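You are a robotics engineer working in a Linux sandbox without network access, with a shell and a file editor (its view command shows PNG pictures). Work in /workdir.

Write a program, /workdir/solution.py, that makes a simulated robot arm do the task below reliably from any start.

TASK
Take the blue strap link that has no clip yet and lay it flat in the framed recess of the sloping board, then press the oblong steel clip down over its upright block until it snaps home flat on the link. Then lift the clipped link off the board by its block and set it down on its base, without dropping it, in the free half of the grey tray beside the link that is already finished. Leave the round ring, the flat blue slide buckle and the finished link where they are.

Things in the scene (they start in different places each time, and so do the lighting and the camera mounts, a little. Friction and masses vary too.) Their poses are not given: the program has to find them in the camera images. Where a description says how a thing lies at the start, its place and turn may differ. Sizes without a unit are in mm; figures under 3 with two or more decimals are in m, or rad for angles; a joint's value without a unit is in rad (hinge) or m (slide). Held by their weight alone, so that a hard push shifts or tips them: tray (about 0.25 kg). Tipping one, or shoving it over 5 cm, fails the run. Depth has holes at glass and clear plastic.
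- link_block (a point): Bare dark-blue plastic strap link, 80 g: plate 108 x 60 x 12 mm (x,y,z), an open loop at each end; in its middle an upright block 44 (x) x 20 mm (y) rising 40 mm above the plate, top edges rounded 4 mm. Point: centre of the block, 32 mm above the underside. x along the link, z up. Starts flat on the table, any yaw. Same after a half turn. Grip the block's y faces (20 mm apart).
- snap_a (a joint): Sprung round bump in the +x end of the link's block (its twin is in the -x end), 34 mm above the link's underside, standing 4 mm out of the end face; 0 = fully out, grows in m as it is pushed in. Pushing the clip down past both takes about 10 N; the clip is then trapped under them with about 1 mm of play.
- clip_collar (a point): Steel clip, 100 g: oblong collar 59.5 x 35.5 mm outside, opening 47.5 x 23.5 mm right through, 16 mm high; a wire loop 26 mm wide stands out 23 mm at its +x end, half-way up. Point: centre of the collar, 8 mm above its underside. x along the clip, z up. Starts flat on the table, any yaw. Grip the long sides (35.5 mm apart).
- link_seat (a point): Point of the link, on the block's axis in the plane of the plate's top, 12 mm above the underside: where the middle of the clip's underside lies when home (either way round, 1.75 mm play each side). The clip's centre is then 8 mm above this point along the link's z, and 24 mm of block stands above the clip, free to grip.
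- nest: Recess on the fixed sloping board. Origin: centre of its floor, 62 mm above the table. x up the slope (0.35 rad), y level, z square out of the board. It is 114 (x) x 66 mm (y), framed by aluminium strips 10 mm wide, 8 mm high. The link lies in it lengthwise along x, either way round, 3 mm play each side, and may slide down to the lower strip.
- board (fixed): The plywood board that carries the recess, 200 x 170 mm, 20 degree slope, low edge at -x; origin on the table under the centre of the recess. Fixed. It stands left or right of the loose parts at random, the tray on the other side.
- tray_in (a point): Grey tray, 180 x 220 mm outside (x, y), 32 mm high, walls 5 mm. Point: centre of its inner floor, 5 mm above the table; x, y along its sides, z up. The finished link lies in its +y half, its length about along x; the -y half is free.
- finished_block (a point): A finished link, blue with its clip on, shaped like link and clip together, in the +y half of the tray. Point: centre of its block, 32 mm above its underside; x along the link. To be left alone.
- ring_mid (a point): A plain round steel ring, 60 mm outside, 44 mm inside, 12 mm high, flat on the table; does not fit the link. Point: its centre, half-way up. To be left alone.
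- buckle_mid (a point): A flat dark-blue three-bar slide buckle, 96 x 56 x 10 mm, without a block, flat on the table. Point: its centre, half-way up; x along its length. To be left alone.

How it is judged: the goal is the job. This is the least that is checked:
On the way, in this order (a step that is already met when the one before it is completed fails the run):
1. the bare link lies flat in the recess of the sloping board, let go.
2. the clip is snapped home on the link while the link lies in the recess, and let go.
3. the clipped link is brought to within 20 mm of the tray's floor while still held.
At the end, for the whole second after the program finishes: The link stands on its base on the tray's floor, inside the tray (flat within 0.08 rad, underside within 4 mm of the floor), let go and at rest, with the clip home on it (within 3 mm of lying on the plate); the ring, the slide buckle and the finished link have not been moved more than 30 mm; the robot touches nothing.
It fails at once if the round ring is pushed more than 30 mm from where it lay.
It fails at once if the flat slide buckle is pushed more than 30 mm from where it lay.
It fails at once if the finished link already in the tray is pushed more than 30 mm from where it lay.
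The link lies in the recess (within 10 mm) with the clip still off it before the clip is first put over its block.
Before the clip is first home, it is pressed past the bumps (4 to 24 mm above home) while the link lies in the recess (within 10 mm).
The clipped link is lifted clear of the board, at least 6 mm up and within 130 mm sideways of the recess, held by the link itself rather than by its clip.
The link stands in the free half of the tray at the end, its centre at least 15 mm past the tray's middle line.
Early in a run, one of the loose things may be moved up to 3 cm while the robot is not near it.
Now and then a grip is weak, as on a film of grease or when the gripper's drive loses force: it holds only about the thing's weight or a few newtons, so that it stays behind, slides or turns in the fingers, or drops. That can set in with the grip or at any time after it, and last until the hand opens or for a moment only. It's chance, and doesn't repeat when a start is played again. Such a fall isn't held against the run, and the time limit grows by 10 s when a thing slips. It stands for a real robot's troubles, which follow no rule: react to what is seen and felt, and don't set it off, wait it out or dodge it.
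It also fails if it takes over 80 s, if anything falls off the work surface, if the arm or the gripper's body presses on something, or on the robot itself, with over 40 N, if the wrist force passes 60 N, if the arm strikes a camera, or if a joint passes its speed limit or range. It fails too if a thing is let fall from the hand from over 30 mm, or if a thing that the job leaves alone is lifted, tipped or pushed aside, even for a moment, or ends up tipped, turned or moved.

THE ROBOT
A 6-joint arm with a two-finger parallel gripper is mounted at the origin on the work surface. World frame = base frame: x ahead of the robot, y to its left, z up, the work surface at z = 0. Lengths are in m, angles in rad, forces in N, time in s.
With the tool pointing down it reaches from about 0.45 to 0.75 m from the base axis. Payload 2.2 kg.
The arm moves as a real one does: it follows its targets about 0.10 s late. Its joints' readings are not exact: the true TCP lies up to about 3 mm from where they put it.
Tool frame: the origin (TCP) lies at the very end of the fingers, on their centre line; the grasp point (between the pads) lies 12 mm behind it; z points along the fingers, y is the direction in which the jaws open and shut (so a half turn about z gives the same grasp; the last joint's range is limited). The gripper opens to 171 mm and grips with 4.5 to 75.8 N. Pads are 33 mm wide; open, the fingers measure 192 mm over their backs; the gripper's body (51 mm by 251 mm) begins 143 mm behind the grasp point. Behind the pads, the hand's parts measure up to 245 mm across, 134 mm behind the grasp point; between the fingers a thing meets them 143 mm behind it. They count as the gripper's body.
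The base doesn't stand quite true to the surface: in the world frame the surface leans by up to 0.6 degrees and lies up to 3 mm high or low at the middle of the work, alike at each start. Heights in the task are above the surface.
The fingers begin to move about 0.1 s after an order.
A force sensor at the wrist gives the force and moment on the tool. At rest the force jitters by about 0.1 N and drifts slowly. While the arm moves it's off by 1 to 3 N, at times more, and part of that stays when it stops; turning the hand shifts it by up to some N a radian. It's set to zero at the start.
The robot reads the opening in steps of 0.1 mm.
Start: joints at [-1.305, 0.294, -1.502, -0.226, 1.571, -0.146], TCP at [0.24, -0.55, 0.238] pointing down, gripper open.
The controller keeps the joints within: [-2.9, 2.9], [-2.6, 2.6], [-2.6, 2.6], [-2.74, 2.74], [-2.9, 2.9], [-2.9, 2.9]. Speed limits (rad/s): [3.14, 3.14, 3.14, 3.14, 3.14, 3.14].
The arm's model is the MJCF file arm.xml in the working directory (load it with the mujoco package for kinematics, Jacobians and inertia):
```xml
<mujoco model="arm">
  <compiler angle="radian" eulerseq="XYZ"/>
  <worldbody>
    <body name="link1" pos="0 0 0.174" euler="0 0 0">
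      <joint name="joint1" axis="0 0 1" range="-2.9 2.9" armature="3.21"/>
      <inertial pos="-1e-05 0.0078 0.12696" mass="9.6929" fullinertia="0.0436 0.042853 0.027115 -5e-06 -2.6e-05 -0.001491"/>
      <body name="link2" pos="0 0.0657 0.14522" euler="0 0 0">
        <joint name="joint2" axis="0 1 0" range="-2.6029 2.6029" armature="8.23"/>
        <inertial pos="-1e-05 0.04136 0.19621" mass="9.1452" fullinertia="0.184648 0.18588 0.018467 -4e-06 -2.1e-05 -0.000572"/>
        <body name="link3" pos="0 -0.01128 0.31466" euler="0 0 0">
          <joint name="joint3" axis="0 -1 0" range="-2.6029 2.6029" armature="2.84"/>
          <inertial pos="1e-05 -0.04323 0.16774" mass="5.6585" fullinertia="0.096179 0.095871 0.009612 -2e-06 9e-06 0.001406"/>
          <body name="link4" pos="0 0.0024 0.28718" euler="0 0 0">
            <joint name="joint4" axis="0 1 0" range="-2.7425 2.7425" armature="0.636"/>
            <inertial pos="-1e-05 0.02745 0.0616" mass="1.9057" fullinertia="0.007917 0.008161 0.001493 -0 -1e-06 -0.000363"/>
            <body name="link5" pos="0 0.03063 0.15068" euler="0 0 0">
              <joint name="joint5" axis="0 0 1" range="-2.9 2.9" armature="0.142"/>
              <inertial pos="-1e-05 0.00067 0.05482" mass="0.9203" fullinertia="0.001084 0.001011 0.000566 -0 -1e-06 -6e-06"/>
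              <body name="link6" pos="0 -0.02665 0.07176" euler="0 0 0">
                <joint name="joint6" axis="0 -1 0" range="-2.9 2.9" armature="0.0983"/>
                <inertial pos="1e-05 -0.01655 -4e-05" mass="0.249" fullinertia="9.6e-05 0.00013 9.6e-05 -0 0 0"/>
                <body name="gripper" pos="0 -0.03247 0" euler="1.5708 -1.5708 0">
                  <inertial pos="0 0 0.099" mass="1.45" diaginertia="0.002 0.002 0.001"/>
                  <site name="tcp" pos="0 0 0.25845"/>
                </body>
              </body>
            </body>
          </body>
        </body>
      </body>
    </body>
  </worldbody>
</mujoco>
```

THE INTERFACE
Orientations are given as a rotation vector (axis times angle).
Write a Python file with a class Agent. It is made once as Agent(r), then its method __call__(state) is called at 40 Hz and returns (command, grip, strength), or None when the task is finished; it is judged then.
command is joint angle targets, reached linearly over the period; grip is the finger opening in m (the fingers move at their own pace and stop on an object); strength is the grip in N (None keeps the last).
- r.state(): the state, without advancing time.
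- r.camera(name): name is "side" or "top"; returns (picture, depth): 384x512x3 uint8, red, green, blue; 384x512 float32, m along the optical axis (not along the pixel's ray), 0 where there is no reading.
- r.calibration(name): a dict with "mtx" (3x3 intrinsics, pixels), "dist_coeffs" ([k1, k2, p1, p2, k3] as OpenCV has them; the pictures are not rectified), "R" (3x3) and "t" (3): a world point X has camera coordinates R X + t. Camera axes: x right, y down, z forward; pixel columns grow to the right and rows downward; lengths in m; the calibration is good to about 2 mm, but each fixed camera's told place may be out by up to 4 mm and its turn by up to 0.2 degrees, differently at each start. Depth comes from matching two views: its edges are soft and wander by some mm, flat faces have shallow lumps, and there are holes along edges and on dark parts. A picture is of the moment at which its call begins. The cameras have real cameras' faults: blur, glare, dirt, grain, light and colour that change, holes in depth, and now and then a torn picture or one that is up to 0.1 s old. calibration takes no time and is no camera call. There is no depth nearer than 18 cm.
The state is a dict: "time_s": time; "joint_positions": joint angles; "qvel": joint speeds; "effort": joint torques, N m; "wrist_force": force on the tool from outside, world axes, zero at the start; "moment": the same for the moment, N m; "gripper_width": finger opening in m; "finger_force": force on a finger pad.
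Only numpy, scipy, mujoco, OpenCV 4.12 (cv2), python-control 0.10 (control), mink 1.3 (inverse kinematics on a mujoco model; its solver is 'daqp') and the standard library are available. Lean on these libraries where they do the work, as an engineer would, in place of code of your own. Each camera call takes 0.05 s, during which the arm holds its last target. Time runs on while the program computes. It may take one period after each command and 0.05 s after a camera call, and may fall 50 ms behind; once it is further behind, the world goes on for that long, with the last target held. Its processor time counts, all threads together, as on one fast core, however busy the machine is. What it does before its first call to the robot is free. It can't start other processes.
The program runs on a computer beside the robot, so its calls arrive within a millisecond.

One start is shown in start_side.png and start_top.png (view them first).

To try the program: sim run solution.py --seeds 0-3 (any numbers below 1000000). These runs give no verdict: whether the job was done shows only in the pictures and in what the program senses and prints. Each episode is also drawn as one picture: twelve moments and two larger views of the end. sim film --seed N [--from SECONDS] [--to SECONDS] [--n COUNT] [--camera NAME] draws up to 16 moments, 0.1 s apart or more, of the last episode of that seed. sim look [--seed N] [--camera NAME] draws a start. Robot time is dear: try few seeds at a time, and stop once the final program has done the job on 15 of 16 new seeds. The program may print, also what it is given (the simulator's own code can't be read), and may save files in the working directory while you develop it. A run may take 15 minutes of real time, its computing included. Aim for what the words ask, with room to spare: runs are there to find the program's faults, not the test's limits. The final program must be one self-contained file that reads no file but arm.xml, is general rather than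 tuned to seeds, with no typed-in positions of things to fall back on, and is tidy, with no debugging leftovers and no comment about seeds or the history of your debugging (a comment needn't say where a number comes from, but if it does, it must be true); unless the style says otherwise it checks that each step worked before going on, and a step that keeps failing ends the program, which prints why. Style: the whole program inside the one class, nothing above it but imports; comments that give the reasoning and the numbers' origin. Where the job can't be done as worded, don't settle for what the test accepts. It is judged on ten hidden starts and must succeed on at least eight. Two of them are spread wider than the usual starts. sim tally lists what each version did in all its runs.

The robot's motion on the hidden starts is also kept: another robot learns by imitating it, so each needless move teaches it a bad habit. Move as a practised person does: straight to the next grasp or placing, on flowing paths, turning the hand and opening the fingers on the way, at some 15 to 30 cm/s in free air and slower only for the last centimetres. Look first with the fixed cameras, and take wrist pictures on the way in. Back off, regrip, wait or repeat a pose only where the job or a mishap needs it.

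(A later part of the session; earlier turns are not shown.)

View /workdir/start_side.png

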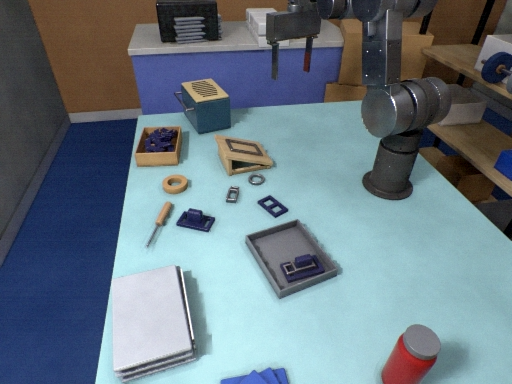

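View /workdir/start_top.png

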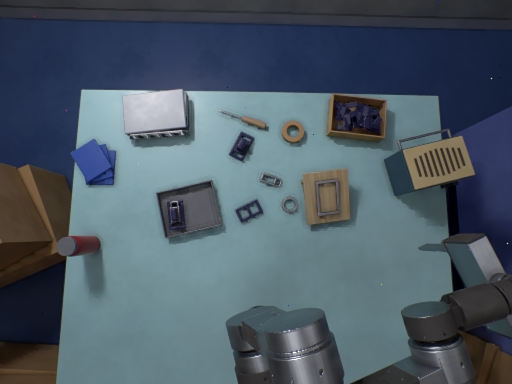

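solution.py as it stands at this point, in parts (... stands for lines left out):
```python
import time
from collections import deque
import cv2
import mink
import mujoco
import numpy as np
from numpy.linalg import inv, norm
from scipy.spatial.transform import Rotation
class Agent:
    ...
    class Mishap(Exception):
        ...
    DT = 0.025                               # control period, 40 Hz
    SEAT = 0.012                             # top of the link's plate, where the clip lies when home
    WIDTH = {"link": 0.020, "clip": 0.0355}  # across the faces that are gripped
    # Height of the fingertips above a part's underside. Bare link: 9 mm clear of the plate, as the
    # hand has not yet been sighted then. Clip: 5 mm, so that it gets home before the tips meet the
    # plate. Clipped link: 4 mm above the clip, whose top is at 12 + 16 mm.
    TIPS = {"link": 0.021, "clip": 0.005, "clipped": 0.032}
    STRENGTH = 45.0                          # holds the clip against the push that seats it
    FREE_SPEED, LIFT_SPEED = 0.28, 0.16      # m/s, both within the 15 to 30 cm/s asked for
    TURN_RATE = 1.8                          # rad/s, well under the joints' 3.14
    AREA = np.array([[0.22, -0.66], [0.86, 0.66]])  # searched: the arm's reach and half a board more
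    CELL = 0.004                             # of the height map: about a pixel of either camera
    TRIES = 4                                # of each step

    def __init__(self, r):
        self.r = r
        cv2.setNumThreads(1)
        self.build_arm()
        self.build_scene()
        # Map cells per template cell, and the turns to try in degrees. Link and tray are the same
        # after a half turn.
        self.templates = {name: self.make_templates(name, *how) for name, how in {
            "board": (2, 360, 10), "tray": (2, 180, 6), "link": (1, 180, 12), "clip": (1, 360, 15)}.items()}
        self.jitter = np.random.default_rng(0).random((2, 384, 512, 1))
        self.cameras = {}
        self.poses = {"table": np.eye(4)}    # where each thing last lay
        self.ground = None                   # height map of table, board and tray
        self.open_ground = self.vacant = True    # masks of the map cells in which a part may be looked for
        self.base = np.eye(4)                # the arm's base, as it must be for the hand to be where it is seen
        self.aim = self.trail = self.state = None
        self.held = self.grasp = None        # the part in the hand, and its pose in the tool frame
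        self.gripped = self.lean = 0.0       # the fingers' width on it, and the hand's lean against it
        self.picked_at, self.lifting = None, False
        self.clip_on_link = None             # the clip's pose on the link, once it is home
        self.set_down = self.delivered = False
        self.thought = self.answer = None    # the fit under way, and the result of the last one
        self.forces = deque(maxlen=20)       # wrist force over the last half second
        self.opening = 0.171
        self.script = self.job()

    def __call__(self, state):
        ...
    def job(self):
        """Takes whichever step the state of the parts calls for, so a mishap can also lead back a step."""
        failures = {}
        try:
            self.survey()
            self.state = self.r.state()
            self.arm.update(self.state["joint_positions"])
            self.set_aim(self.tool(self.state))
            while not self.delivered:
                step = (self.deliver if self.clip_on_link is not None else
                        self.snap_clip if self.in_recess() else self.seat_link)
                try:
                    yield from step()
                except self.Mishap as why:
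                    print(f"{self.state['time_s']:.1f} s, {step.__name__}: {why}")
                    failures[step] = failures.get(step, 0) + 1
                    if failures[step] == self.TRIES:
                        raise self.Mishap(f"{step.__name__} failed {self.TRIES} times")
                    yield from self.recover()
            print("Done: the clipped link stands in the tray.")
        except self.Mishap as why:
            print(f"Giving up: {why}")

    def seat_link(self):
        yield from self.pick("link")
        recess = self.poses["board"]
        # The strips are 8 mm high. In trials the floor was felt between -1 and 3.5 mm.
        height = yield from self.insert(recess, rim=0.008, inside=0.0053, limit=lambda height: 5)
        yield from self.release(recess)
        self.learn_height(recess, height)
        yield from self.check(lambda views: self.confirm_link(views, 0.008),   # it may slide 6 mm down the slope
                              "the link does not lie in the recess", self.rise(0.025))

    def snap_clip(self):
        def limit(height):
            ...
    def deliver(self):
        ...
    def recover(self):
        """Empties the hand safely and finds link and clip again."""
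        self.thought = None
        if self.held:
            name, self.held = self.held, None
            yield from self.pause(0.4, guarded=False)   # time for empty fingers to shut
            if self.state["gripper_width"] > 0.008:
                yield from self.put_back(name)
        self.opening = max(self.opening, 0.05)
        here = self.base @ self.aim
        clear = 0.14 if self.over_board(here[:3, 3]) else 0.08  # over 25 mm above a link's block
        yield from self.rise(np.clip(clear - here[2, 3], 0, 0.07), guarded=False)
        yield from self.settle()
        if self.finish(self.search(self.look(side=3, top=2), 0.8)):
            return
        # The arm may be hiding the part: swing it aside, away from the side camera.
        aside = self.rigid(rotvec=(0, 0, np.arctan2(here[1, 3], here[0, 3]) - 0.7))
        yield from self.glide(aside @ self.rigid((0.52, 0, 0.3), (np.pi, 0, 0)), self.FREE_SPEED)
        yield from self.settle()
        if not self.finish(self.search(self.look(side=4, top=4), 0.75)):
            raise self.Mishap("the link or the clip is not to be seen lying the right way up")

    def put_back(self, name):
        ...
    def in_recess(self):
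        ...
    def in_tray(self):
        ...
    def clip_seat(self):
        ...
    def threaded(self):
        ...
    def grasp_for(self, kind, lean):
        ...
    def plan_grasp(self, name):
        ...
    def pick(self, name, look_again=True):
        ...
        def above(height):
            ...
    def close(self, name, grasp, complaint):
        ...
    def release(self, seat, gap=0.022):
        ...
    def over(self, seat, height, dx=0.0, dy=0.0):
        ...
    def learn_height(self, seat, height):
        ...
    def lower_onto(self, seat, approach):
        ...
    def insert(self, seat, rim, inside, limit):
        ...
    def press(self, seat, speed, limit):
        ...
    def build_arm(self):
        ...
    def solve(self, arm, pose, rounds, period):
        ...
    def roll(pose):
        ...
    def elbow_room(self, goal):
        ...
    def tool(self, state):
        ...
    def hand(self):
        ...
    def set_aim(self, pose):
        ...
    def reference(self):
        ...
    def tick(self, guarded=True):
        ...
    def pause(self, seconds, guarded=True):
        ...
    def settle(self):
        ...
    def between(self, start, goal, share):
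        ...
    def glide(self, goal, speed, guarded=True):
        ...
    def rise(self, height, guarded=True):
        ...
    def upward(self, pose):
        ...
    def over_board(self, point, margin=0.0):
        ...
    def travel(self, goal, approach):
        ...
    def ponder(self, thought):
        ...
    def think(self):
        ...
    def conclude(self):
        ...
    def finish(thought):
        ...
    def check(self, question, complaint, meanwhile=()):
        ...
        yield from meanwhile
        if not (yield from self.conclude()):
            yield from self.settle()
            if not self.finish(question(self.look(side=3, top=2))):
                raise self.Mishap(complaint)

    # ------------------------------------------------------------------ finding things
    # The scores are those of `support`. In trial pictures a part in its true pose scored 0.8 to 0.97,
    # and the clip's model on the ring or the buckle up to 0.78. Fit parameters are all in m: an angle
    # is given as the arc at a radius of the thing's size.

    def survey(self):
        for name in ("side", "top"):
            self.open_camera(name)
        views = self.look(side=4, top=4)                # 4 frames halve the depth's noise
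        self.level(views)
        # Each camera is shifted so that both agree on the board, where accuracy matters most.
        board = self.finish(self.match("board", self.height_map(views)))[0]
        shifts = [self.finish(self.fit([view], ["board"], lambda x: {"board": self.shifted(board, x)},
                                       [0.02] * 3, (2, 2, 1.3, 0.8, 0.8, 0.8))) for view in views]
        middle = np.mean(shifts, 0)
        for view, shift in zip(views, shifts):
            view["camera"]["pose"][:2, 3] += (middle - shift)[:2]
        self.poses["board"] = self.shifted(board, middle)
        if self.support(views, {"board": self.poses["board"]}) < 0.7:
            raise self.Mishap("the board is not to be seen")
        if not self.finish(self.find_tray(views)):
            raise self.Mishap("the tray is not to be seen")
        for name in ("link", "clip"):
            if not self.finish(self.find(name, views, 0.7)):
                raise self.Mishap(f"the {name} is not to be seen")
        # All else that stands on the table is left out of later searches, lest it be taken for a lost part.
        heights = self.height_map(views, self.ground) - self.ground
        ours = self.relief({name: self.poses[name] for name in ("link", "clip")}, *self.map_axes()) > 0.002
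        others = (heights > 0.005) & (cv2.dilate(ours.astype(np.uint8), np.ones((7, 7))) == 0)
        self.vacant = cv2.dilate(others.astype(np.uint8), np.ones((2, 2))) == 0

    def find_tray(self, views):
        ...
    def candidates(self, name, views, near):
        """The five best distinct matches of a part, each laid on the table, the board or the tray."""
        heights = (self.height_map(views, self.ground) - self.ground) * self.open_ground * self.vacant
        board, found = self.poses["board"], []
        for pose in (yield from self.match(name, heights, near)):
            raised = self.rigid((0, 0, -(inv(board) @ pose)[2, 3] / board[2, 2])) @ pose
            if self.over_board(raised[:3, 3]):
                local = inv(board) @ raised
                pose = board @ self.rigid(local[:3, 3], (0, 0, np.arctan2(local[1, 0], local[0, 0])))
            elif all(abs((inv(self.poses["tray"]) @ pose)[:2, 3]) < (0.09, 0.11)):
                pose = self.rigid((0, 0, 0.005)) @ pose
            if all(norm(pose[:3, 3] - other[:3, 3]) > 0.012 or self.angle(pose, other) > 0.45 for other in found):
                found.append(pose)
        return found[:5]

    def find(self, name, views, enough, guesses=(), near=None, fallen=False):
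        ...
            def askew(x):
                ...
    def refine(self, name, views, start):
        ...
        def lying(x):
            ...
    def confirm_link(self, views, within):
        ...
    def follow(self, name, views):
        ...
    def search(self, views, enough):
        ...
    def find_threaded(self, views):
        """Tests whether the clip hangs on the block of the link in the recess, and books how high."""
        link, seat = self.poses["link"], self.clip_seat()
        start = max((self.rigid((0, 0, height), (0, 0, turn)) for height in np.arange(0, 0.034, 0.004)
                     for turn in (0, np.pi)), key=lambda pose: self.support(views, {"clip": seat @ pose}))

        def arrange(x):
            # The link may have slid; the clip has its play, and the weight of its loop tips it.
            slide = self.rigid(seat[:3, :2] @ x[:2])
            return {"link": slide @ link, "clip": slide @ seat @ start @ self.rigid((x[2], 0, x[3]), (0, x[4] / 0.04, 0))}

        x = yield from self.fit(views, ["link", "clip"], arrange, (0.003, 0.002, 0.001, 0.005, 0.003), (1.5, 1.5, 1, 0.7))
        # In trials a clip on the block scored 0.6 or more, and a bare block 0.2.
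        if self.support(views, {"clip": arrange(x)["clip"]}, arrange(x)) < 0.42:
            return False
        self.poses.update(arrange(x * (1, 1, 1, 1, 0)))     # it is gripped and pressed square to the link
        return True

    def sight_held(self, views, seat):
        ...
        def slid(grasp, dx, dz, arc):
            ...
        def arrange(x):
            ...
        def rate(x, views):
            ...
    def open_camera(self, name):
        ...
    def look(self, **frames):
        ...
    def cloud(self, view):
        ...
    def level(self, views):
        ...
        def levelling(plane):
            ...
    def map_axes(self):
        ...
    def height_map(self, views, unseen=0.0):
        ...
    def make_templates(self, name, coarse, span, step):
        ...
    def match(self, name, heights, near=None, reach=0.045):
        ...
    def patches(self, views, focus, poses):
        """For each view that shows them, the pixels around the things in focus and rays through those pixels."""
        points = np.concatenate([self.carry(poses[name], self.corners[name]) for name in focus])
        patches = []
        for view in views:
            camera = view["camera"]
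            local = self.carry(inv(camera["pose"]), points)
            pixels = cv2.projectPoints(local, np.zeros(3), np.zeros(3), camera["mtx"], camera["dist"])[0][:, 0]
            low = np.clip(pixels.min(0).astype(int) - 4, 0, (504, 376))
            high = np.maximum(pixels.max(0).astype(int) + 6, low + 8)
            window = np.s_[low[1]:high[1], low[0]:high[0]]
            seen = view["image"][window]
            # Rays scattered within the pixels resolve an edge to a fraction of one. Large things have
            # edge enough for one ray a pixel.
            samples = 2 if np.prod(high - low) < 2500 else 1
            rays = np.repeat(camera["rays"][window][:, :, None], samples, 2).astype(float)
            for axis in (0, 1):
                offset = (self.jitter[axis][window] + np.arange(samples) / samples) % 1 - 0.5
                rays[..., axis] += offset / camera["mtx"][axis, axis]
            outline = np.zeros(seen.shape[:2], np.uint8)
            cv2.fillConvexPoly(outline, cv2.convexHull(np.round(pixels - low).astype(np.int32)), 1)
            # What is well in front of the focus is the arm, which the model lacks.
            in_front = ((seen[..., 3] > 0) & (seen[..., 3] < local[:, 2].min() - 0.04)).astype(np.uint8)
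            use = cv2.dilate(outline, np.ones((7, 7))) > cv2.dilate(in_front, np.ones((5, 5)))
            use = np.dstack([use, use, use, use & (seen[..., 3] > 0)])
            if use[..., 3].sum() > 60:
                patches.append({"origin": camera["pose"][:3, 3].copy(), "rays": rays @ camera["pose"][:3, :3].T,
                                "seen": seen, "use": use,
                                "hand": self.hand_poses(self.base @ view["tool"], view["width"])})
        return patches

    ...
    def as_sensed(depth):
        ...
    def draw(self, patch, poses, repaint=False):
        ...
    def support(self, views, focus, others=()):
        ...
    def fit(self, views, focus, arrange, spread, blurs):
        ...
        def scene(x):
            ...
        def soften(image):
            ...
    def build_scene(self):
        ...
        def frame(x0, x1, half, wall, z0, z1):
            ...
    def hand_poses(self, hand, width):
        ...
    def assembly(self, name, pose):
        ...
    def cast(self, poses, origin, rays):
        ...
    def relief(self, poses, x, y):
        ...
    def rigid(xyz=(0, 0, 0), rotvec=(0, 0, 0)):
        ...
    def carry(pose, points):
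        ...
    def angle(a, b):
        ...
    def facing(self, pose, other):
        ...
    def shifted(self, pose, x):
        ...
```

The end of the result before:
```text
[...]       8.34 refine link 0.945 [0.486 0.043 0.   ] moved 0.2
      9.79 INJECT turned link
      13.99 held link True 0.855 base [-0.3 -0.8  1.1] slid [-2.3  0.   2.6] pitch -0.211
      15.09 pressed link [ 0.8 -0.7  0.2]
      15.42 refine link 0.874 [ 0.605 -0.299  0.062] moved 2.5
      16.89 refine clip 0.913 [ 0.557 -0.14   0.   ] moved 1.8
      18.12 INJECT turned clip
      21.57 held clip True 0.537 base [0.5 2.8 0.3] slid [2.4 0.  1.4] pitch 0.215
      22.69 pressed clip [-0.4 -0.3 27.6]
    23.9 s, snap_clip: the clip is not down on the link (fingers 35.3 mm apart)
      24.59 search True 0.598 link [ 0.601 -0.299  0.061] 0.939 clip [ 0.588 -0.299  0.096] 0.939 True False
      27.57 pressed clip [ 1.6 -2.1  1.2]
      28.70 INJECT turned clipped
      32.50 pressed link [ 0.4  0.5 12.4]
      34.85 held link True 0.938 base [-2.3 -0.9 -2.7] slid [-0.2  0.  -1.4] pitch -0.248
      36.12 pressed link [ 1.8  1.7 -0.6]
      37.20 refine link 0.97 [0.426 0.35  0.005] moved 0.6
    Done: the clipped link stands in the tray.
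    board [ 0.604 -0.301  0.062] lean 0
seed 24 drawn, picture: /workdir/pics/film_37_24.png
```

```bash
cd /workdir; python - <<'E'
s=open('solution.py').read()
def rep(a,b):
    global s
    assert s.count(a)==1,(s.count(a),a); s=s.replace(a,b)
rep('''            self.survey()
            self.state''','''            # A first look fails if something is moved while it is being taken, so it is tried again.
            if all(missing := self.survey() for _ in range(self.TRIES)):
                raise self.Mishap(f"the {missing} is not to be seen")
            self.state''')
rep('''    def survey(self):
        for name in ("side", "top"):
''','''    def survey(self):
        """The first look at the whole scene; returns the name of the thing it could not find, if any."""
        self.poses = {"table": np.eye(4)}
        for name in ("side", "top"):
''')
rep('raise self.Mishap("the board is not to be seen")','return "board"')
rep('raise self.Mishap("the tray is not to be seen")','return "tray"')
rep('raise self.Mishap(f"the {name} is not to be seen")','return name')
rep('''np.ones((2, 2))) == 0
''','''np.ones((2, 2))) == 0
        return None
''')
rep('''        self.poses = {"table": np.eye(4)}    # where''','''        self.poses = {}                      # where''')
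rep(''' * self.open_ground * self.vacant
''',''' * self.open_ground
        if near is None:
            heights *= self.vacant
''')
rep("# searched: the arm's reach and half a board more","# searched: the work area with a margin")
rep("# over 25 mm above a link's block","# over 20 mm above a link's block")
rep("a part in its true pose scored 0.8 to 0.97,","a part in its true pose mostly scored over 0.8,")
rep("scored 0.6 or more, and a bare block 0.2","scored from about 0.6 up, and a bare block 0.2")
rep("was felt between -1 and 3.5 mm","was felt between -1.5 and 3.5 mm")
rep("Rays scattered within the pixels resolve an edge to a fraction of one. Large things have","Rays scattered within the pixels resolve an edge to a fraction of one. Large patches have")
open('solution.py','w').write(s)
E
awk 'length>120{print FILENAME": "FNR": "length}' solution.py; sed -n 1,215p solution.py
```

```text
solution.py: 695: 122
solution.py: 697: 122
import time
from collections import deque

import cv2
import mink
import mujoco
import numpy as np
from numpy.linalg import inv, norm
from scipy.spatial.transform import Rotation


class Agent:
    """Lays the link in the sloping recess, snaps the clip onto it and stands it in the tray.

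    The cameras and the arm are each out by some mm, more than the parts' play. So a box model of
    the parts and of the hand is fitted to the pictures: hand, part and seat are then measured in
    the same picture, and the errors cancel. The last millimetres are done by feel.

    Poses are 4x4 matrices in the scene frame, which is the world frame levelled to the table. A
    part's origin is the middle of its underside; the board's is the middle of the recess floor.
    Steps that take time are generators that yield once per control period.
    """

    class Mishap(Exception):
        """A step did not go as planned, and the scene has to be looked at again."""

    DT = 0.025                               # control period, 40 Hz
    SEAT = 0.012                             # top of the link's plate, where the clip lies when home
    WIDTH = {"link": 0.020, "clip": 0.0355}  # across the faces that are gripped
    # Height of the fingertips above a part's underside. Bare link: 9 mm clear of the plate, as the
    # hand has not yet been sighted then. Clip: 5 mm, so that it gets home before the tips meet the
    # plate. Clipped link: 4 mm above the clip, whose top is at 12 + 16 mm.
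    TIPS = {"link": 0.021, "clip": 0.005, "clipped": 0.032}
    STRENGTH = 45.0                          # holds the clip against the push that seats it
    FREE_SPEED, LIFT_SPEED = 0.28, 0.16      # m/s, both within the 15 to 30 cm/s asked for
    TURN_RATE = 1.8                          # rad/s, well under the joints' 3.14
    AREA = np.array([[0.22, -0.66], [0.86, 0.66]])  # searched: the work area with a margin
    CELL = 0.004                             # of the height map: about a pixel of either camera
    TRIES = 4                                # of each step

    def __init__(self, r):
        self.r = r
        cv2.setNumThreads(1)
        self.build_arm()
        self.build_scene()
        # Map cells per template cell, and the turns to try in degrees. Link and tray are the same
        # after a half turn.
        self.templates = {name: self.make_templates(name, *how) for name, how in {
            "board": (2, 360, 10), "tray": (2, 180, 6), "link": (1, 180, 12), "clip": (1, 360, 15)}.items()}
        self.jitter = np.random.default_rng(0).random((2, 384, 512, 1))
        self.cameras = {}
        self.poses = {}                      # where each thing last lay
        self.ground = None                   # height map of table, board and tray
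        self.open_ground = self.vacant = True    # masks of the map cells in which a part may be looked for
        self.base = np.eye(4)                # the arm's base, as it must be for the hand to be where it is seen
        self.aim = self.trail = self.state = None
        self.held = self.grasp = None        # the part in the hand, and its pose in the tool frame
        self.gripped = self.lean = 0.0       # the fingers' width on it, and the hand's lean against it
        self.picked_at, self.lifting = None, False
        self.clip_on_link = None             # the clip's pose on the link, once it is home
        self.set_down = self.delivered = False
        self.thought = self.answer = None    # the fit under way, and the result of the last one
        self.forces = deque(maxlen=20)       # wrist force over the last half second
        self.opening = 0.171
        self.script = self.job()

    def __call__(self, state):
        self.state = state
        self.forces.append(state["wrist_force"])
        if next(self.script, "finished") == "finished":
            return None
        self.trail = np.concatenate([self.trail[1:], self.aim[None]])
        command = self.solve(self.arm, self.reference(), 2, self.DT)
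        self.think()
        return command, self.opening, self.STRENGTH

    # ------------------------------------------------------------------ the job

    def job(self):
        """Takes whichever step the state of the parts calls for, so a mishap can also lead back a step."""
        failures = {}
        try:
            # A first look fails if something is moved while it is being taken, so it is tried again.
            if all(missing := self.survey() for _ in range(self.TRIES)):
                raise self.Mishap(f"the {missing} is not to be seen")
            self.state = self.r.state()
            self.arm.update(self.state["joint_positions"])
            self.set_aim(self.tool(self.state))
            while not self.delivered:
                step = (self.deliver if self.clip_on_link is not None else
                        self.snap_clip if self.in_recess() else self.seat_link)
                try:
                    yield from step()
                except self.Mishap as why:
                    print(f"{self.state['time_s']:.1f} s, {step.__name__}: {why}")
                    failures[step] = failures.get(step, 0) + 1
                    if failures[step] == self.TRIES:
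                        raise self.Mishap(f"{step.__name__} failed {self.TRIES} times")
                    yield from self.recover()
            print("Done: the clipped link stands in the tray.")
        except self.Mishap as why:
            print(f"Giving up: {why}")

    def seat_link(self):
        yield from self.pick("link")
        recess = self.poses["board"]
        # The strips are 8 mm high. In trials the floor was felt between -1.5 and 3.5 mm.
        height = yield from self.insert(recess, rim=0.008, inside=0.0053, limit=lambda height: 5)
        yield from self.release(recess)
        self.learn_height(recess, height)
        yield from self.check(lambda views: self.confirm_link(views, 0.008),   # it may slide 6 mm down the slope
                              "the link does not lie in the recess", self.rise(0.025))

    def snap_clip(self):
        def limit(height):
            # Gently at the block's top (40 mm above home, rounded over 4 mm), where the clip may
            # catch; three times the bumps' 10 N below that; and clearly more than 10 N at home.
            return 9 if height > 0.033 else 30 if height > 0.003 else 16

        threaded = self.threaded()                      # left on the bumps by an earlier try
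        yield from self.pick("clip", look_again=not threaded)
        if threaded:
            height = yield from self.press(self.clip_seat(), 0.028, limit)
        else:
            height = yield from self.insert(self.clip_seat(), rim=0.040, inside=0.033, limit=limit)
        seat = self.clip_seat()
        yield from self.release(seat, gap=0.012)
        if height > 0.006:
            raise self.Mishap(f"the clip jammed {height * 1000:.0f} mm above home")
        self.learn_height(seat, height)
        # The next grasp is also the test: if the clip slid up the fingers instead of down the
        # block, they now close on its 35.5 mm instead of the block's 20.
        link = self.poses["link"] = self.facing(self.poses["link"], seat)
        grasp = self.grasp_for("clipped", self.lean)
        yield from self.glide(link @ inv(grasp), 0.1)
        yield from self.settle()
        yield from self.close("link", grasp, "the clip is not down on the link")
        self.clip_on_link = self.facing(self.rigid((0, 0, self.SEAT)), inv(link) @ self.poses["clip"])

    def deliver(self):
        if not self.held:
            if self.set_down and self.in_tray():
                self.delivered = True
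                return
            yield from self.pick("link")
        # The middle of the free half, come at from above the finished link (57 mm tall).
        yield from self.lower_onto(self.facing(self.poses["tray"] @ self.rigid((0, -0.055, 0.005)), self.hand()), 0.085)
        self.set_down = True
        yield from self.rise(0.06)
        yield from self.settle()
        # The hand was sighted at the board; this far from it, hand and camera can differ by several mm.
        yield from self.check(lambda views: self.confirm_link(views, 0.012), "the link does not stand in the tray")
        if not self.in_tray():
            raise self.Mishap("the link is not in the free half of the tray")
        self.delivered = True

    def recover(self):
        """Empties the hand safely and finds link and clip again."""
        self.thought = None
        if self.held:
            name, self.held = self.held, None
            yield from self.pause(0.4, guarded=False)   # time for empty fingers to shut
            if self.state["gripper_width"] > 0.008:
                yield from self.put_back(name)
        self.opening = max(self.opening, 0.05)
        here = self.base @ self.aim
        clear = 0.14 if self.over_board(here[:3, 3]) else 0.08  # over 20 mm above a link's block
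        yield from self.rise(np.clip(clear - here[2, 3], 0, 0.07), guarded=False)
        yield from self.settle()
        if self.finish(self.search(self.look(side=3, top=2), 0.8)):
            return
        # The arm may be hiding the part: swing it aside, away from the side camera.
        aside = self.rigid(rotvec=(0, 0, np.arctan2(here[1, 3], here[0, 3]) - 0.7))
        yield from self.glide(aside @ self.rigid((0.52, 0, 0.3), (np.pi, 0, 0)), self.FREE_SPEED)
        yield from self.settle()
        if not self.finish(self.search(self.look(side=4, top=4), 0.75)):
            raise self.Mishap("the link or the clip is not to be seen lying the right way up")

    def put_back(self, name):
        """Sets a badly held part down where it came from, which is known to be free."""
        self.held, self.gripped, self.lifting = name, self.state["gripper_width"], False
        place = self.poses["board"] if name == "link" and self.in_recess() else self.poses[name]
        try:
            yield from self.lower_onto(self.facing(place, self.picked_at), 0.055)
        except self.Mishap:
            self.held = None
            yield from self.pause(0.4, guarded=False)
            if self.state["gripper_width"] > 0.008:     # still in the hand: it must not be let fall
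                raise

    def in_recess(self):
        # The 3 mm of play and the 4 mm or so of error in a sighting; flat within 0.09 rad.
        link = inv(self.poses["board"]) @ self.poses["link"]
        return all(abs(link[:3, 3]) < (0.007, 0.006, 0.004)) and abs(link[1, 0]) < 0.12 and link[2, 2] > 0.996

    def in_tray(self):
        # At least 25 mm past the middle line, where 15 are asked for; flat within 0.08 rad.
        link = inv(self.poses["tray"]) @ self.poses["link"]
        return all(abs(link[:3, 3] - (0, -0.055, 0.005)) < (0.04, 0.03, 0.004)) and link[2, 2] > 0.997

    def clip_seat(self):
        return self.facing(self.poses["link"], self.poses["board"]) @ self.rigid((0, 0, self.SEAT))

    def threaded(self):
        """Is the clip over the block, whether home or not?"""
        return all(abs(self.carry(inv(self.clip_seat()), self.poses["clip"][:3, 3])) < (0.008, 0.006, 0.040))

    # ------------------------------------------------------------------ handling

    def grasp_for(self, kind, lean):
        """A part's pose in the tool frame. Leaning lowers a corner of the 33 mm wide fingertips."""
        tips = self.rigid((0, 0, self.TIPS[kind] + 0.0165 * np.sin(lean)), (0, lean, 0))
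        return inv(tips @ np.diag([1.0, -1, -1, 1]))

    def plan_grasp(self, name):
```

```bash
cd /workdir && awk 'length>120{print FILENAME": "FNR": "length}' solution.py; cat -n solution.py | sed -n 1,520p
```

```bash
cd /workdir && cat -n solution.py | sed -n 520,800p
```

```bash
cd /workdir && cat -n solution.py | sed -n 800,1100p
```

```text
solution.py: 695: 122
solution.py: 697: 122
     1	import time
     2	from collections import deque
     3	
     4	import cv2
     5	import mink
     6	import mujoco
     7	import numpy as np
     8	from numpy.linalg import inv, norm
     9	from scipy.spatial.transform import Rotation
    10	
    11	
    12	class Agent:
    13	    """Lays the link in the sloping recess, snaps the clip onto it and stands it in the tray.
    14	
    15	    The cameras and the arm are each out by some mm, more than the parts' play. So a box model of
    16	    the parts and of the hand is fitted to the pictures: hand, part and seat are then measured in
    17	    the same picture, and the errors cancel. The last millimetres are done by feel.
    18	
    19	    Poses are 4x4 matrices in the scene frame, which is the world frame levelled to the table. A
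    20	    part's origin is the middle of its underside; the board's is the middle of the recess floor.
    21	    Steps that take time are generators that yield once per control period.
    22	    """
    23	
    24	    class Mishap(Exception):
    25	        """A step did not go as planned, and the scene has to be looked at again."""
    26	
    27	    DT = 0.025                               # control period, 40 Hz
    28	    SEAT = 0.012                             # top of the link's plate, where the clip lies when home
    29	    WIDTH = {"link": 0.020, "clip": 0.0355}  # across the faces that are gripped
    30	    # Height of the fingertips above a part's underside. Bare link: 9 mm clear of the plate, as the
    31	    # hand has not yet been sighted then. Clip: 5 mm, so that it gets home before the tips meet the
    32	    # plate. Clipped link: 4 mm above the clip, whose top is at 12 + 16 mm.
    33	    TIPS = {"link": 0.021, "clip": 0.005, "clipped": 0.032}
    34	    STRENGTH = 45.0                          # holds the clip against the push that seats it
    35	    FREE_SPEED, LIFT_SPEED = 0.28, 0.16      # m/s, both within the 15 to 30 cm/s asked for
    36	    TURN_RATE = 1.8                          # rad/s, well under the joints' 3.14
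    37	    AREA = np.array([[0.22, -0.66], [0.86, 0.66]])  # searched: the work area with a margin
    38	    CELL = 0.004                             # of the height map: about a pixel of either camera
    39	    TRIES = 4                                # of each step
    40	
    41	    def __init__(self, r):
    42	        self.r = r
    43	        cv2.setNumThreads(1)
    44	        self.build_arm()
    45	        self.build_scene()
    46	        # Map cells per template cell, and the turns to try in degrees. Link and tray are the same
    47	        # after a half turn.
    48	        self.templates = {name: self.make_templates(name, *how) for name, how in {
    49	            "board": (2, 360, 10), "tray": (2, 180, 6), "link": (1, 180, 12), "clip": (1, 360, 15)}.items()}
    50	        self.jitter = np.random.default_rng(0).random((2, 384, 512, 1))
    51	        self.cameras = {}
    52	        self.poses = {}                      # where each thing last lay
    53	        self.ground = None                   # height map of table, board and tray
    54	        self.open_ground = self.vacant = True    # masks of the map cells in which a part may be looked for
    55	        self.base = np.eye(4)                # the arm's base, as it must be for the hand to be where it is seen
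    56	        self.aim = self.trail = self.state = None
    57	        self.held = self.grasp = None        # the part in the hand, and its pose in the tool frame
    58	        self.gripped = self.lean = 0.0       # the fingers' width on it, and the hand's lean against it
    59	        self.picked_at, self.lifting = None, False
    60	        self.clip_on_link = None             # the clip's pose on the link, once it is home
    61	        self.set_down = self.delivered = False
    62	        self.thought = self.answer = None    # the fit under way, and the result of the last one
    63	        self.forces = deque(maxlen=20)       # wrist force over the last half second
    64	        self.opening = 0.171
    65	        self.script = self.job()
    66	
    67	    def __call__(self, state):
    68	        self.state = state
    69	        self.forces.append(state["wrist_force"])
    70	        if next(self.script, "finished") == "finished":
    71	            return None
    72	        self.trail = np.concatenate([self.trail[1:], self.aim[None]])
    73	        command = self.solve(self.arm, self.reference(), 2, self.DT)
    74	        self.think()
    75	        return command, self.opening, self.STRENGTH
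    76	
    77	    # ------------------------------------------------------------------ the job
    78	
    79	    def job(self):
    80	        """Takes whichever step the state of the parts calls for, so a mishap can also lead back a step."""
    81	        failures = {}
    82	        try:
    83	            # A first look fails if something is moved while it is being taken, so it is tried again.
    84	            if all(missing := self.survey() for _ in range(self.TRIES)):
    85	                raise self.Mishap(f"the {missing} is not to be seen")
    86	            self.state = self.r.state()
    87	            self.arm.update(self.state["joint_positions"])
    88	            self.set_aim(self.tool(self.state))
    89	            while not self.delivered:
    90	                step = (self.deliver if self.clip_on_link is not None else
    91	                        self.snap_clip if self.in_recess() else self.seat_link)
    92	                try:
    93	                    yield from step()
    94	                except self.Mishap as why:
    95	                    print(f"{self.state['time_s']:.1f} s, {step.__name__}: {why}")
    96	                    failures[step] = failures.get(step, 0) + 1
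    97	                    if failures[step] == self.TRIES:
    98	                        raise self.Mishap(f"{step.__name__} failed {self.TRIES} times")
    99	                    yield from self.recover()
   100	            print("Done: the clipped link stands in the tray.")
   101	        except self.Mishap as why:
   102	            print(f"Giving up: {why}")
   103	
   104	    def seat_link(self):
   105	        yield from self.pick("link")
   106	        recess = self.poses["board"]
   107	        # The strips are 8 mm high. In trials the floor was felt between -1.5 and 3.5 mm.
   108	        height = yield from self.insert(recess, rim=0.008, inside=0.0053, limit=lambda height: 5)
   109	        yield from self.release(recess)
   110	        self.learn_height(recess, height)
   111	        yield from self.check(lambda views: self.confirm_link(views, 0.008),   # it may slide 6 mm down the slope
   112	                              "the link does not lie in the recess", self.rise(0.025))
   113	
   114	    def snap_clip(self):
   115	        def limit(height):
   116	            # Gently at the block's top (40 mm above home, rounded over 4 mm), where the clip may
   117	            # catch; three times the bumps' 10 N below that; and clearly more than 10 N at home.
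   118	            return 9 if height > 0.033 else 30 if height > 0.003 else 16
   119	
   120	        threaded = self.threaded()                      # left on the bumps by an earlier try
   121	        yield from self.pick("clip", look_again=not threaded)
   122	        if threaded:
   123	            height = yield from self.press(self.clip_seat(), 0.028, limit)
   124	        else:
   125	            height = yield from self.insert(self.clip_seat(), rim=0.040, inside=0.033, limit=limit)
   126	        seat = self.clip_seat()
   127	        yield from self.release(seat, gap=0.012)
   128	        if height > 0.006:
   129	            raise self.Mishap(f"the clip jammed {height * 1000:.0f} mm above home")
   130	        self.learn_height(seat, height)
   131	        # The next grasp is also the test: if the clip slid up the fingers instead of down the
   132	        # block, they now close on its 35.5 mm instead of the block's 20.
   133	        link = self.poses["link"] = self.facing(self.poses["link"], seat)
   134	        grasp = self.grasp_for("clipped", self.lean)
   135	        yield from self.glide(link @ inv(grasp), 0.1)
   136	        yield from self.settle()
   137	        yield from self.close("link", grasp, "the clip is not down on the link")
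   138	        self.clip_on_link = self.facing(self.rigid((0, 0, self.SEAT)), inv(link) @ self.poses["clip"])
   139	
   140	    def deliver(self):
   141	        if not self.held:
   142	            if self.set_down and self.in_tray():
   143	                self.delivered = True
   144	                return
   145	            yield from self.pick("link")
   146	        # The middle of the free half, come at from above the finished link (57 mm tall).
   147	        yield from self.lower_onto(self.facing(self.poses["tray"] @ self.rigid((0, -0.055, 0.005)), self.hand()), 0.085)
   148	        self.set_down = True
   149	        yield from self.rise(0.06)
   150	        yield from self.settle()
   151	        # The hand was sighted at the board; this far from it, hand and camera can differ by several mm.
   152	        yield from self.check(lambda views: self.confirm_link(views, 0.012), "the link does not stand in the tray")
   153	        if not self.in_tray():
   154	            raise self.Mishap("the link is not in the free half of the tray")
   155	        self.delivered = True
   156	
   157	    def recover(self):
   158	        """Empties the hand safely and finds link and clip again."""
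   159	        self.thought = None
   160	        if self.held:
   161	            name, self.held = self.held, None
   162	            yield from self.pause(0.4, guarded=False)   # time for empty fingers to shut
   163	            if self.state["gripper_width"] > 0.008:
   164	                yield from self.put_back(name)
   165	        self.opening = max(self.opening, 0.05)
   166	        here = self.base @ self.aim
   167	        clear = 0.14 if self.over_board(here[:3, 3]) else 0.08  # over 20 mm above a link's block
   168	        yield from self.rise(np.clip(clear - here[2, 3], 0, 0.07), guarded=False)
   169	        yield from self.settle()
   170	        if self.finish(self.search(self.look(side=3, top=2), 0.8)):
   171	            return
   172	        # The arm may be hiding the part: swing it aside, away from the side camera.
   173	        aside = self.rigid(rotvec=(0, 0, np.arctan2(here[1, 3], here[0, 3]) - 0.7))
   174	        yield from self.glide(aside @ self.rigid((0.52, 0, 0.3), (np.pi, 0, 0)), self.FREE_SPEED)
   175	        yield from self.settle()
   176	        if not self.finish(self.search(self.look(side=4, top=4), 0.75)):
   177	            raise self.Mishap("the link or the clip is not to be seen lying the right way up")
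   178	
   179	    def put_back(self, name):
   180	        """Sets a badly held part down where it came from, which is known to be free."""
   181	        self.held, self.gripped, self.lifting = name, self.state["gripper_width"], False
   182	        place = self.poses["board"] if name == "link" and self.in_recess() else self.poses[name]
   183	        try:
   184	            yield from self.lower_onto(self.facing(place, self.picked_at), 0.055)
   185	        except self.Mishap:
   186	            self.held = None
   187	            yield from self.pause(0.4, guarded=False)
   188	            if self.state["gripper_width"] > 0.008:     # still in the hand: it must not be let fall
   189	                raise
   190	
   191	    def in_recess(self):
   192	        # The 3 mm of play and the 4 mm or so of error in a sighting; flat within 0.09 rad.
   193	        link = inv(self.poses["board"]) @ self.poses["link"]
   194	        return all(abs(link[:3, 3]) < (0.007, 0.006, 0.004)) and abs(link[1, 0]) < 0.12 and link[2, 2] > 0.996
   195	
   196	    def in_tray(self):
   197	        # At least 25 mm past the middle line, where 15 are asked for; flat within 0.08 rad.
   198	        link = inv(self.poses["tray"]) @ self.poses["link"]
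   199	        return all(abs(link[:3, 3] - (0, -0.055, 0.005)) < (0.04, 0.03, 0.004)) and link[2, 2] > 0.997
   200	
   201	    def clip_seat(self):
   202	        return self.facing(self.poses["link"], self.poses["board"]) @ self.rigid((0, 0, self.SEAT))
   203	
   204	    def threaded(self):
   205	        """Is the clip over the block, whether home or not?"""
   206	        return all(abs(self.carry(inv(self.clip_seat()), self.poses["clip"][:3, 3])) < (0.008, 0.006, 0.040))
   207	
   208	    # ------------------------------------------------------------------ handling
   209	
   210	    def grasp_for(self, kind, lean):
   211	        """A part's pose in the tool frame. Leaning lowers a corner of the 33 mm wide fingertips."""
   212	        tips = self.rigid((0, 0, self.TIPS[kind] + 0.0165 * np.sin(lean)), (0, lean, 0))
   213	        return inv(tips @ np.diag([1.0, -1, -1, 1]))
   214	
   215	    def plan_grasp(self, name):
   216	        """Chooses between a grasp and its half turn, and how far the hand leans against the part.
   217	
   218	        Square to a near board the elbow would fold past its limit. The flat pads grip as well when
   219	        leaning, so the least lean is taken that leaves the elbow 0.1 rad, and then the least turning.
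   220	        """
   221	        kind = name if self.clip_on_link is None else "clipped"
   222	        options = []
   223	        for lean in (0, 0.05, 0.1, 0.15, 0.2):
   224	            grasp = self.grasp_for(kind, lean)
   225	            at_recess = self.poses["board"] @ self.rigid((0, 0, 0.04)) @ inv(grasp)
   226	            room = min(self.elbow_room(at_recess), 0.1)
   227	            for turn in (0, np.pi):
   228	                goal = self.poses[name] @ self.rigid(rotvec=(0, 0, turn)) @ inv(grasp)
   229	                if abs(self.roll(goal)) < 2.4:          # the last joint's range is 2.9
   230	                    turning = self.angle(goal, self.hand()) + self.angle(goal, at_recess)
   231	                    options.append((-min(room, self.elbow_room(goal)), lean, turning, turn))
   232	            if min(options)[0] == -0.1:
   233	                break
   234	        _, self.lean, _, turn = min(options)
   235	        return self.grasp_for(kind, self.lean) @ self.rigid(rotvec=(0, 0, turn))
   236	
   237	    def pick(self, name, look_again=True):
   238	        grasp, planned = self.plan_grasp(name), self.poses[name]
   239	
   240	        def above(height):
   241	            return self.poses[name] @ self.rigid((0, 0, height)) @ inv(grasp)
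   242	
   243	        # From this height down the fingers are beside the part. They pass the block with 14 mm to
   244	        # spare and the clip with 9, since other things may lie close to it.
   245	        clear = 0.038 if name == "link" else 0.025
   246	        self.opening = self.WIDTH[name] + (0.028 if name == "link" else 0.018)
< truncated lines 249-274 >
...272	            widths.append(self.state["gripper_width"])
   273	            if widths[-3] - widths[-1] < 0.0002 and (self.state["finger_force"] > 2 or widths[-1] < 0.003):
   274	                break
   275	        if abs(widths[-1] - self.WIDTH[name]) > 0.003:
   276	            self.opening = widths[-1] + 0.015
   277	            yield from self.pause(0.25, guarded=False)
   278	            raise self.Mishap(f"{complaint} (fingers {widths[-1] * 1000:.1f} mm apart)")
   279	        self.held, self.grasp, self.gripped = name, grasp, widths[-1]
   280	        self.picked_at, self.lifting = self.hand(), True
   281	
   282	    def release(self, seat, gap=0.022):
   283	        """Lets go, and books the part as lying on its seat, under where the hand had it."""
   284	        part = inv(seat) @ self.hand() @ self.grasp
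   285	        lying = seat @ self.rigid((*part[:2, 3], 0), (0, 0, np.arctan2(part[1, 0], part[0, 0])))
   286	        self.poses.update(self.assembly(self.held, lying))
   287	        self.held, width = None, self.state["gripper_width"]
   288	        self.opening = width + gap
   289	        for _ in range(40):
   290	            yield
   291	            if self.state["gripper_width"] > width + 0.003:
   292	                self.forces.clear()
   293	                return
   294	        raise self.Mishap("the fingers do not open")
   295	
   296	    def over(self, seat, height, dx=0.0, dy=0.0):
   297	        """The hand's pose that has the held part above its seat, the hand facing along the seat's x."""
   298	        return seat @ self.rigid((dx, dy, height)) @ self.facing(np.eye(4), self.grasp) @ inv(self.grasp)
   299	
   300	    def learn_height(self, seat, height):
   301	        """A part that bears early shows that the hand is lower than thought.
   302	
   303	        One that bears late may just have slid in the fingers, so that teaches nothing.
   304	        """
   305	        self.base = self.rigid(-seat[:3, 2] * np.clip(height, 0, 0.004)) @ self.base
   306	
   307	    def lower_onto(self, seat, approach):
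   308	        """Sets the held part down on open ground, where no sighting is needed unless it has slipped."""
   309	        yield from self.travel(self.over(seat, 0), approach)
   310	        yield from self.glide(self.over(seat, 0.035), self.LIFT_SPEED)
   311	        height = yield from self.press(seat, 0.08, lambda height: 5)
   312	        if height > 0.008:
   313	            # It has slid or turned in the fingers: see how it hangs, and bring it down level.
   314	            yield from self.rise(0.008, guarded=False)
   315	            yield from self.pause(0.5, guarded=False)
   316	            self.ponder(self.sight_held(self.look(side=2, top=1), seat))
   317	            if (yield from self.conclude()):
   318	                yield from self.glide(self.over(seat, 0.015), 0.08)
   319	            yield from self.press(seat, 0.04, lambda height: 12)
   320	        yield from self.release(seat)
   321	
   322	    def insert(self, seat, rim, inside, limit):
   323	        """Lowers the held part past a rim to its seat, and returns the height at which it bears.
   324	
   325	        If that is not below `inside` it has caught on the rim, and the places around are tried in
   326	        steps of 3.5 mm, about as far as either part can be out and still go in.
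   327	        """
   328	        yield from self.travel(self.over(seat, rim), 0.055)
   329	        yield from self.glide(self.over(seat, rim + 0.02), 0.12)
   330	        yield from self.settle()                        # a stale picture does no harm once the hand is still
   331	        views = self.look(side=2, top=1)
   332	        self.ponder(self.sight_held(views, seat))
   333	        for _ in self.glide(self.over(seat, rim + 0.009), 0.02):
   334	            yield
   335	            if not self.thought:
   336	                break
   337	        if not (yield from self.conclude()):
   338	            raise self.Mishap(f"the {self.held} has turned too far in the fingers")
   339	        self.ponder(self.find_tray(views))              # it too may have been moved
   340	        if self.held == "clip":
   341	            seat = self.clip_seat()
   342	        yield from self.glide(self.over(seat, rim + 0.006), 0.035)
   343	        last = (0, 0)
   344	        for offset in 0.0035 * np.array([(1, 0), (-1, 0), (0, 1), (0, -1), (1, 1), (1, -1), (-1, 1), (-1, -1), (0, 0)]):
   345	            height = yield from self.press(seat, 0.028, limit)
   346	            if height < inside:
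   347	                return height
   348	            yield from self.glide(self.over(seat, height + 0.004, *last), 0.04, guarded=False)
   349	            yield from self.glide(self.over(seat, height + 0.004, *offset), 0.03, guarded=False)
   350	            yield from self.pause(0.25, guarded=False)
   351	            if height > rim + 0.008:
   352	                break
   353	            last = offset
   354	        raise self.Mishap(f"the {self.held} does not go in")
   355	
   356	    def press(self, seat, speed, limit):
   357	        """Lowers the held part square to its seat until the push passes limit(height); returns that height.
   358	
   359	        In contact the arm was measured at about 6 N/mm, and it runs on for 0.1 s after a stop. So the
   360	        speed tapers to 12 mm/s at the seat, which overshoots by some 7 N.
   361	        """
   362	        to_seat = inv(seat) @ self.base
   363	        normal, zero = to_seat[2, :3], np.median(self.forces, 0)    # the sensor's zero wanders by some N
   364	        while True:
   365	            height, sent, aimed = ((to_seat @ tool @ self.grasp)[2, 3]
   366	                                   for tool in (self.tool(self.state), self.reference(), self.aim))
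   367	            force = (self.forces[-1] + self.forces[-2]) / 2 - zero
   368	            if force @ normal > limit(height) or norm(force) > 35:  # 60 N at the wrist is too much
   369	                # Well below the seat it is the fingertips that bear, the part having slid up between
   370	                # them. They are eased off, or they would drag it along as they open.
   371	                ease = 0.002 if height < -0.003 else -0.0005
   372	                self.set_aim(self.rigid(normal * (height - sent + ease)) @ self.reference())
   373	                return height
   374	            if aimed < -0.025:
   375	                raise self.Mishap(f"the {self.held} meets nothing")
   376	            # Giving way sideways, by 1.5 mm/s per N above the sensor's noise, lets the block's rounded
   377	            # edges centre the clip. It shifts the whole trail, so that the smoothing does not delay it.
   378	            sideways = force - normal * (force @ normal)
   379	            give = sideways * (1 - 2.5 / max(norm(sideways), 2.5)) * 0.0015 * self.DT
   380	            self.trail[:, :3, 3] += give
   381	            self.aim = self.rigid(give - normal * np.clip(0.012 + 2.2 * aimed, 0.012, speed) * self.DT) @ self.aim
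   382	            yield from self.tick(guarded=False)
   383	
   384	    # ------------------------------------------------------------------ moving
   385	    # The steps move an aim along straight legs. The arm is sent a weighted mean of the aim's trail
   386	    # over the last 0.4 s, which rounds the corners and eases every start, stop and change of plan.
   387	    # Aim and trail are kept in the arm's own frame, so a new estimate of `base` causes no jump.
   388	
   389	    def build_arm(self):
   390	        model = mujoco.MjModel.from_xml_path("arm.xml")
   391	        model.jnt_range[:] *= 0.99                      # room for the joints' overshoot
   392	        self.arm, self.spare = mink.Configuration(model), mink.Configuration(model)
   393	        self.task = mink.FrameTask("tcp", "site", position_cost=1.0, orientation_cost=0.2)
   394	        self.limits = [mink.ConfigurationLimit(model),
   395	                       mink.VelocityLimit(model, {f"joint{i}": 2.6 for i in range(1, 7)})]
   396	        kernel = np.convolve(np.ones(12), np.ones(5))
   397	        self.kernel = kernel / kernel.sum()
   398	
   399	    def solve(self, arm, pose, rounds, period):
   400	        self.task.set_target(mink.SE3.from_matrix(pose))
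   401	        for _ in range(rounds):
   402	            speed = mink.solve_ik(arm, [self.task], period / rounds, "daqp", 1e-6, limits=self.limits)
   403	            arm.integrate_inplace(speed, period / rounds)
   404	        return arm.q
   405	
   406	    @staticmethod
   407	    def roll(pose):
   408	        """Roughly the last joint's angle for a hand that points down."""
   409	        return np.angle(complex(*pose[:2, 3]) / complex(*pose[:2, 0]))
   410	
   411	    def elbow_room(self, goal):
   412	        """How far the elbow is from its limit with the hand at a goal, solved from an elbow-up guess."""
   413	        self.spare.update(np.array([np.arctan2(goal[1, 3], goal[0, 3]), 0.5, -2.0, -1.0, np.pi / 2, self.roll(goal)]))
   414	        return 2.6 + self.solve(self.spare, inv(self.base) @ goal, 6, 1.0)[2]
   415	
   416	    def tool(self, state):
   417	        self.spare.update(state["joint_positions"])
   418	        return self.spare.get_transform_frame_to_world("tcp", "site").as_matrix()
   419	
   420	    def hand(self):
   421	        return self.base @ self.tool(self.state)
   422	
   423	    def set_aim(self, pose):
   424	        """Stops the arm at a pose at once, without easing."""
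   425	        self.aim, self.trail = pose, np.repeat(pose[None], len(self.kernel), 0)
   426	
   427	    def reference(self):
   428	        pose = np.tensordot(self.kernel, self.trail, 1)
   429	        pose[:3, :3] = Rotation.from_matrix(pose[:3, :3]).as_matrix()
   430	        return pose
   431	
   432	    def tick(self, guarded=True):
   433	        """Lets a period pass and minds the grip; when guarded, also that the hand is in free air."""
   434	        yield
   435	        if self.held and abs(self.state["gripper_width"] - self.gripped) > 0.006:
   436	            raise self.Mishap(f"the {self.held} slipped out of the fingers")
   437	        if not guarded:
   438	            return
   439	        if norm(self.forces[-1] - np.median(self.forces, 0)) > 11:  # moving alone gave up to about 6 N
   440	            self.set_aim(self.tool(self.state))
   441	            raise self.Mishap("the hand ran into something")
   442	        # A grip that fails on lifting is better taken again than carried. Further on, the way ahead
   443	        # is as safe as the way back.
   444	        if self.held and self.lifting:
   445	            self.lifting = norm(self.hand()[:3, 3] - self.picked_at[:3, 3]) < 0.04
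   446	            if self.state["finger_force"] < 0.5 * self.STRENGTH:
   447	                raise self.Mishap(f"the grip on the {self.held} has gone weak")
   448	
   449	    def pause(self, seconds, guarded=True):
   450	        for _ in range(round(seconds / self.DT)):
   451	            yield from self.tick(guarded)
   452	
   453	    def settle(self):
   454	        while (self.trail != self.aim).any():
   455	            yield from self.tick()
   456	
   457	    def between(self, start, goal, share):
   458	        """A pose on the straight way, bowed outwards where that would cut too close to the base."""
   459	        turn = Rotation.from_matrix(goal[:3, :3] @ start[:3, :3].T).as_rotvec()
   460	        pose = self.rigid(rotvec=share * turn) @ start
   461	        pose[:3, 3] = start[:3, 3] + share * (goal[:3, 3] - start[:3, 3])
   462	        # At 0.52 m the elbow has room even with the hand tilted for the board.
   463	        radius = min(0.52, (1 - share) * norm(start[:2, 3]) + share * norm(goal[:2, 3]))
   464	        pose[:2, 3] *= max(1.0, radius / norm(pose[:2, 3]))
   465	        return pose
   466	
   467	    def glide(self, goal, speed, guarded=True):
   468	        start, goal = self.aim, inv(self.base) @ goal
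   469	        seconds = max(norm(goal[:3, 3] - start[:3, 3]) / speed, self.angle(start, goal) / self.TURN_RATE)
   470	        ticks = max(1, round(seconds / self.DT))
   471	        for done in range(1, ticks + 1):
   472	            self.aim = self.between(start, goal, done / ticks)
   473	            yield from self.tick(guarded)
   474	
   475	    def rise(self, height, guarded=True):
   476	        here = self.base @ self.aim
   477	        yield from self.glide(self.rigid(self.upward(here) * height) @ here, self.LIFT_SPEED, guarded)
   478	
   479	    def upward(self, pose):
   480	        return self.poses["board"][:3, 2] if self.over_board(pose[:3, 3]) else np.array([0, 0, 1.0])
   481	
   482	    def over_board(self, point, margin=0.0):
   483	        x, y, z = self.carry(inv(self.poses["board"]), point)
   484	        return abs(x) < 0.1 + margin and abs(y) < 0.085 + margin and z > -0.012 - margin
   485	
   486	    def travel(self, goal, approach):
   487	        """Lifts clear and crosses to `approach` above a goal, turning the hand on the way.
   488	
   489	        The lowest point is kept 55 mm up, above the tray's walls, and 135 mm up near the board, whose
   490	        high edge is at 96 mm and the block of a link on it at 118.
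   491	        """
   492	        start, end = self.base @ self.aim, self.rigid(self.upward(goal) * approach) @ goal
   493	        if norm(self.carry(inv(goal), start[:3, 3])[:2]) < 0.03:
   494	            return
   495	        hang = self.grasp[2, 3] if self.held else 0.0
   496	        floor = 0.135 + hang
   497	        lift = (floor if self.over_board(start[:3, 3]) else 0.055 + hang) - start[2, 3]
   498	        if lift > 0:
   499	            yield from self.rise(lift)
   500	            start = self.base @ self.aim
   501	        way = [self.between(start, end, share) for share in np.arange(0.05, 0.96, 0.05)]
   502	        low = [pose for pose in way if self.over_board(pose[:3, 3], 0.055) and pose[2, 3] < floor - 0.008]
   503	        for via in low[:1] + low[1:][-1:]:
   504	            via[2, 3] = floor
   505	            yield from self.glide(via, self.FREE_SPEED)
   506	        yield from self.glide(end, self.FREE_SPEED)
   507	
   508	    # ------------------------------------------------------------------ thinking while moving
   509	    # Fits are generators too, and are worked off in slices between commands so the arm never stalls.
   510	
   511	    def ponder(self, thought):
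   512	        self.thought = thought
   513	
   514	    def think(self):
   515	        deadline = time.process_time() + 0.015          # leaves room in the period for a last slice
   516	        while self.thought and time.process_time() < deadline:
   517	            try:
   518	                next(self.thought)
   519	            except StopIteration as done:
   520	                self.thought, self.answer = None, done.value
```

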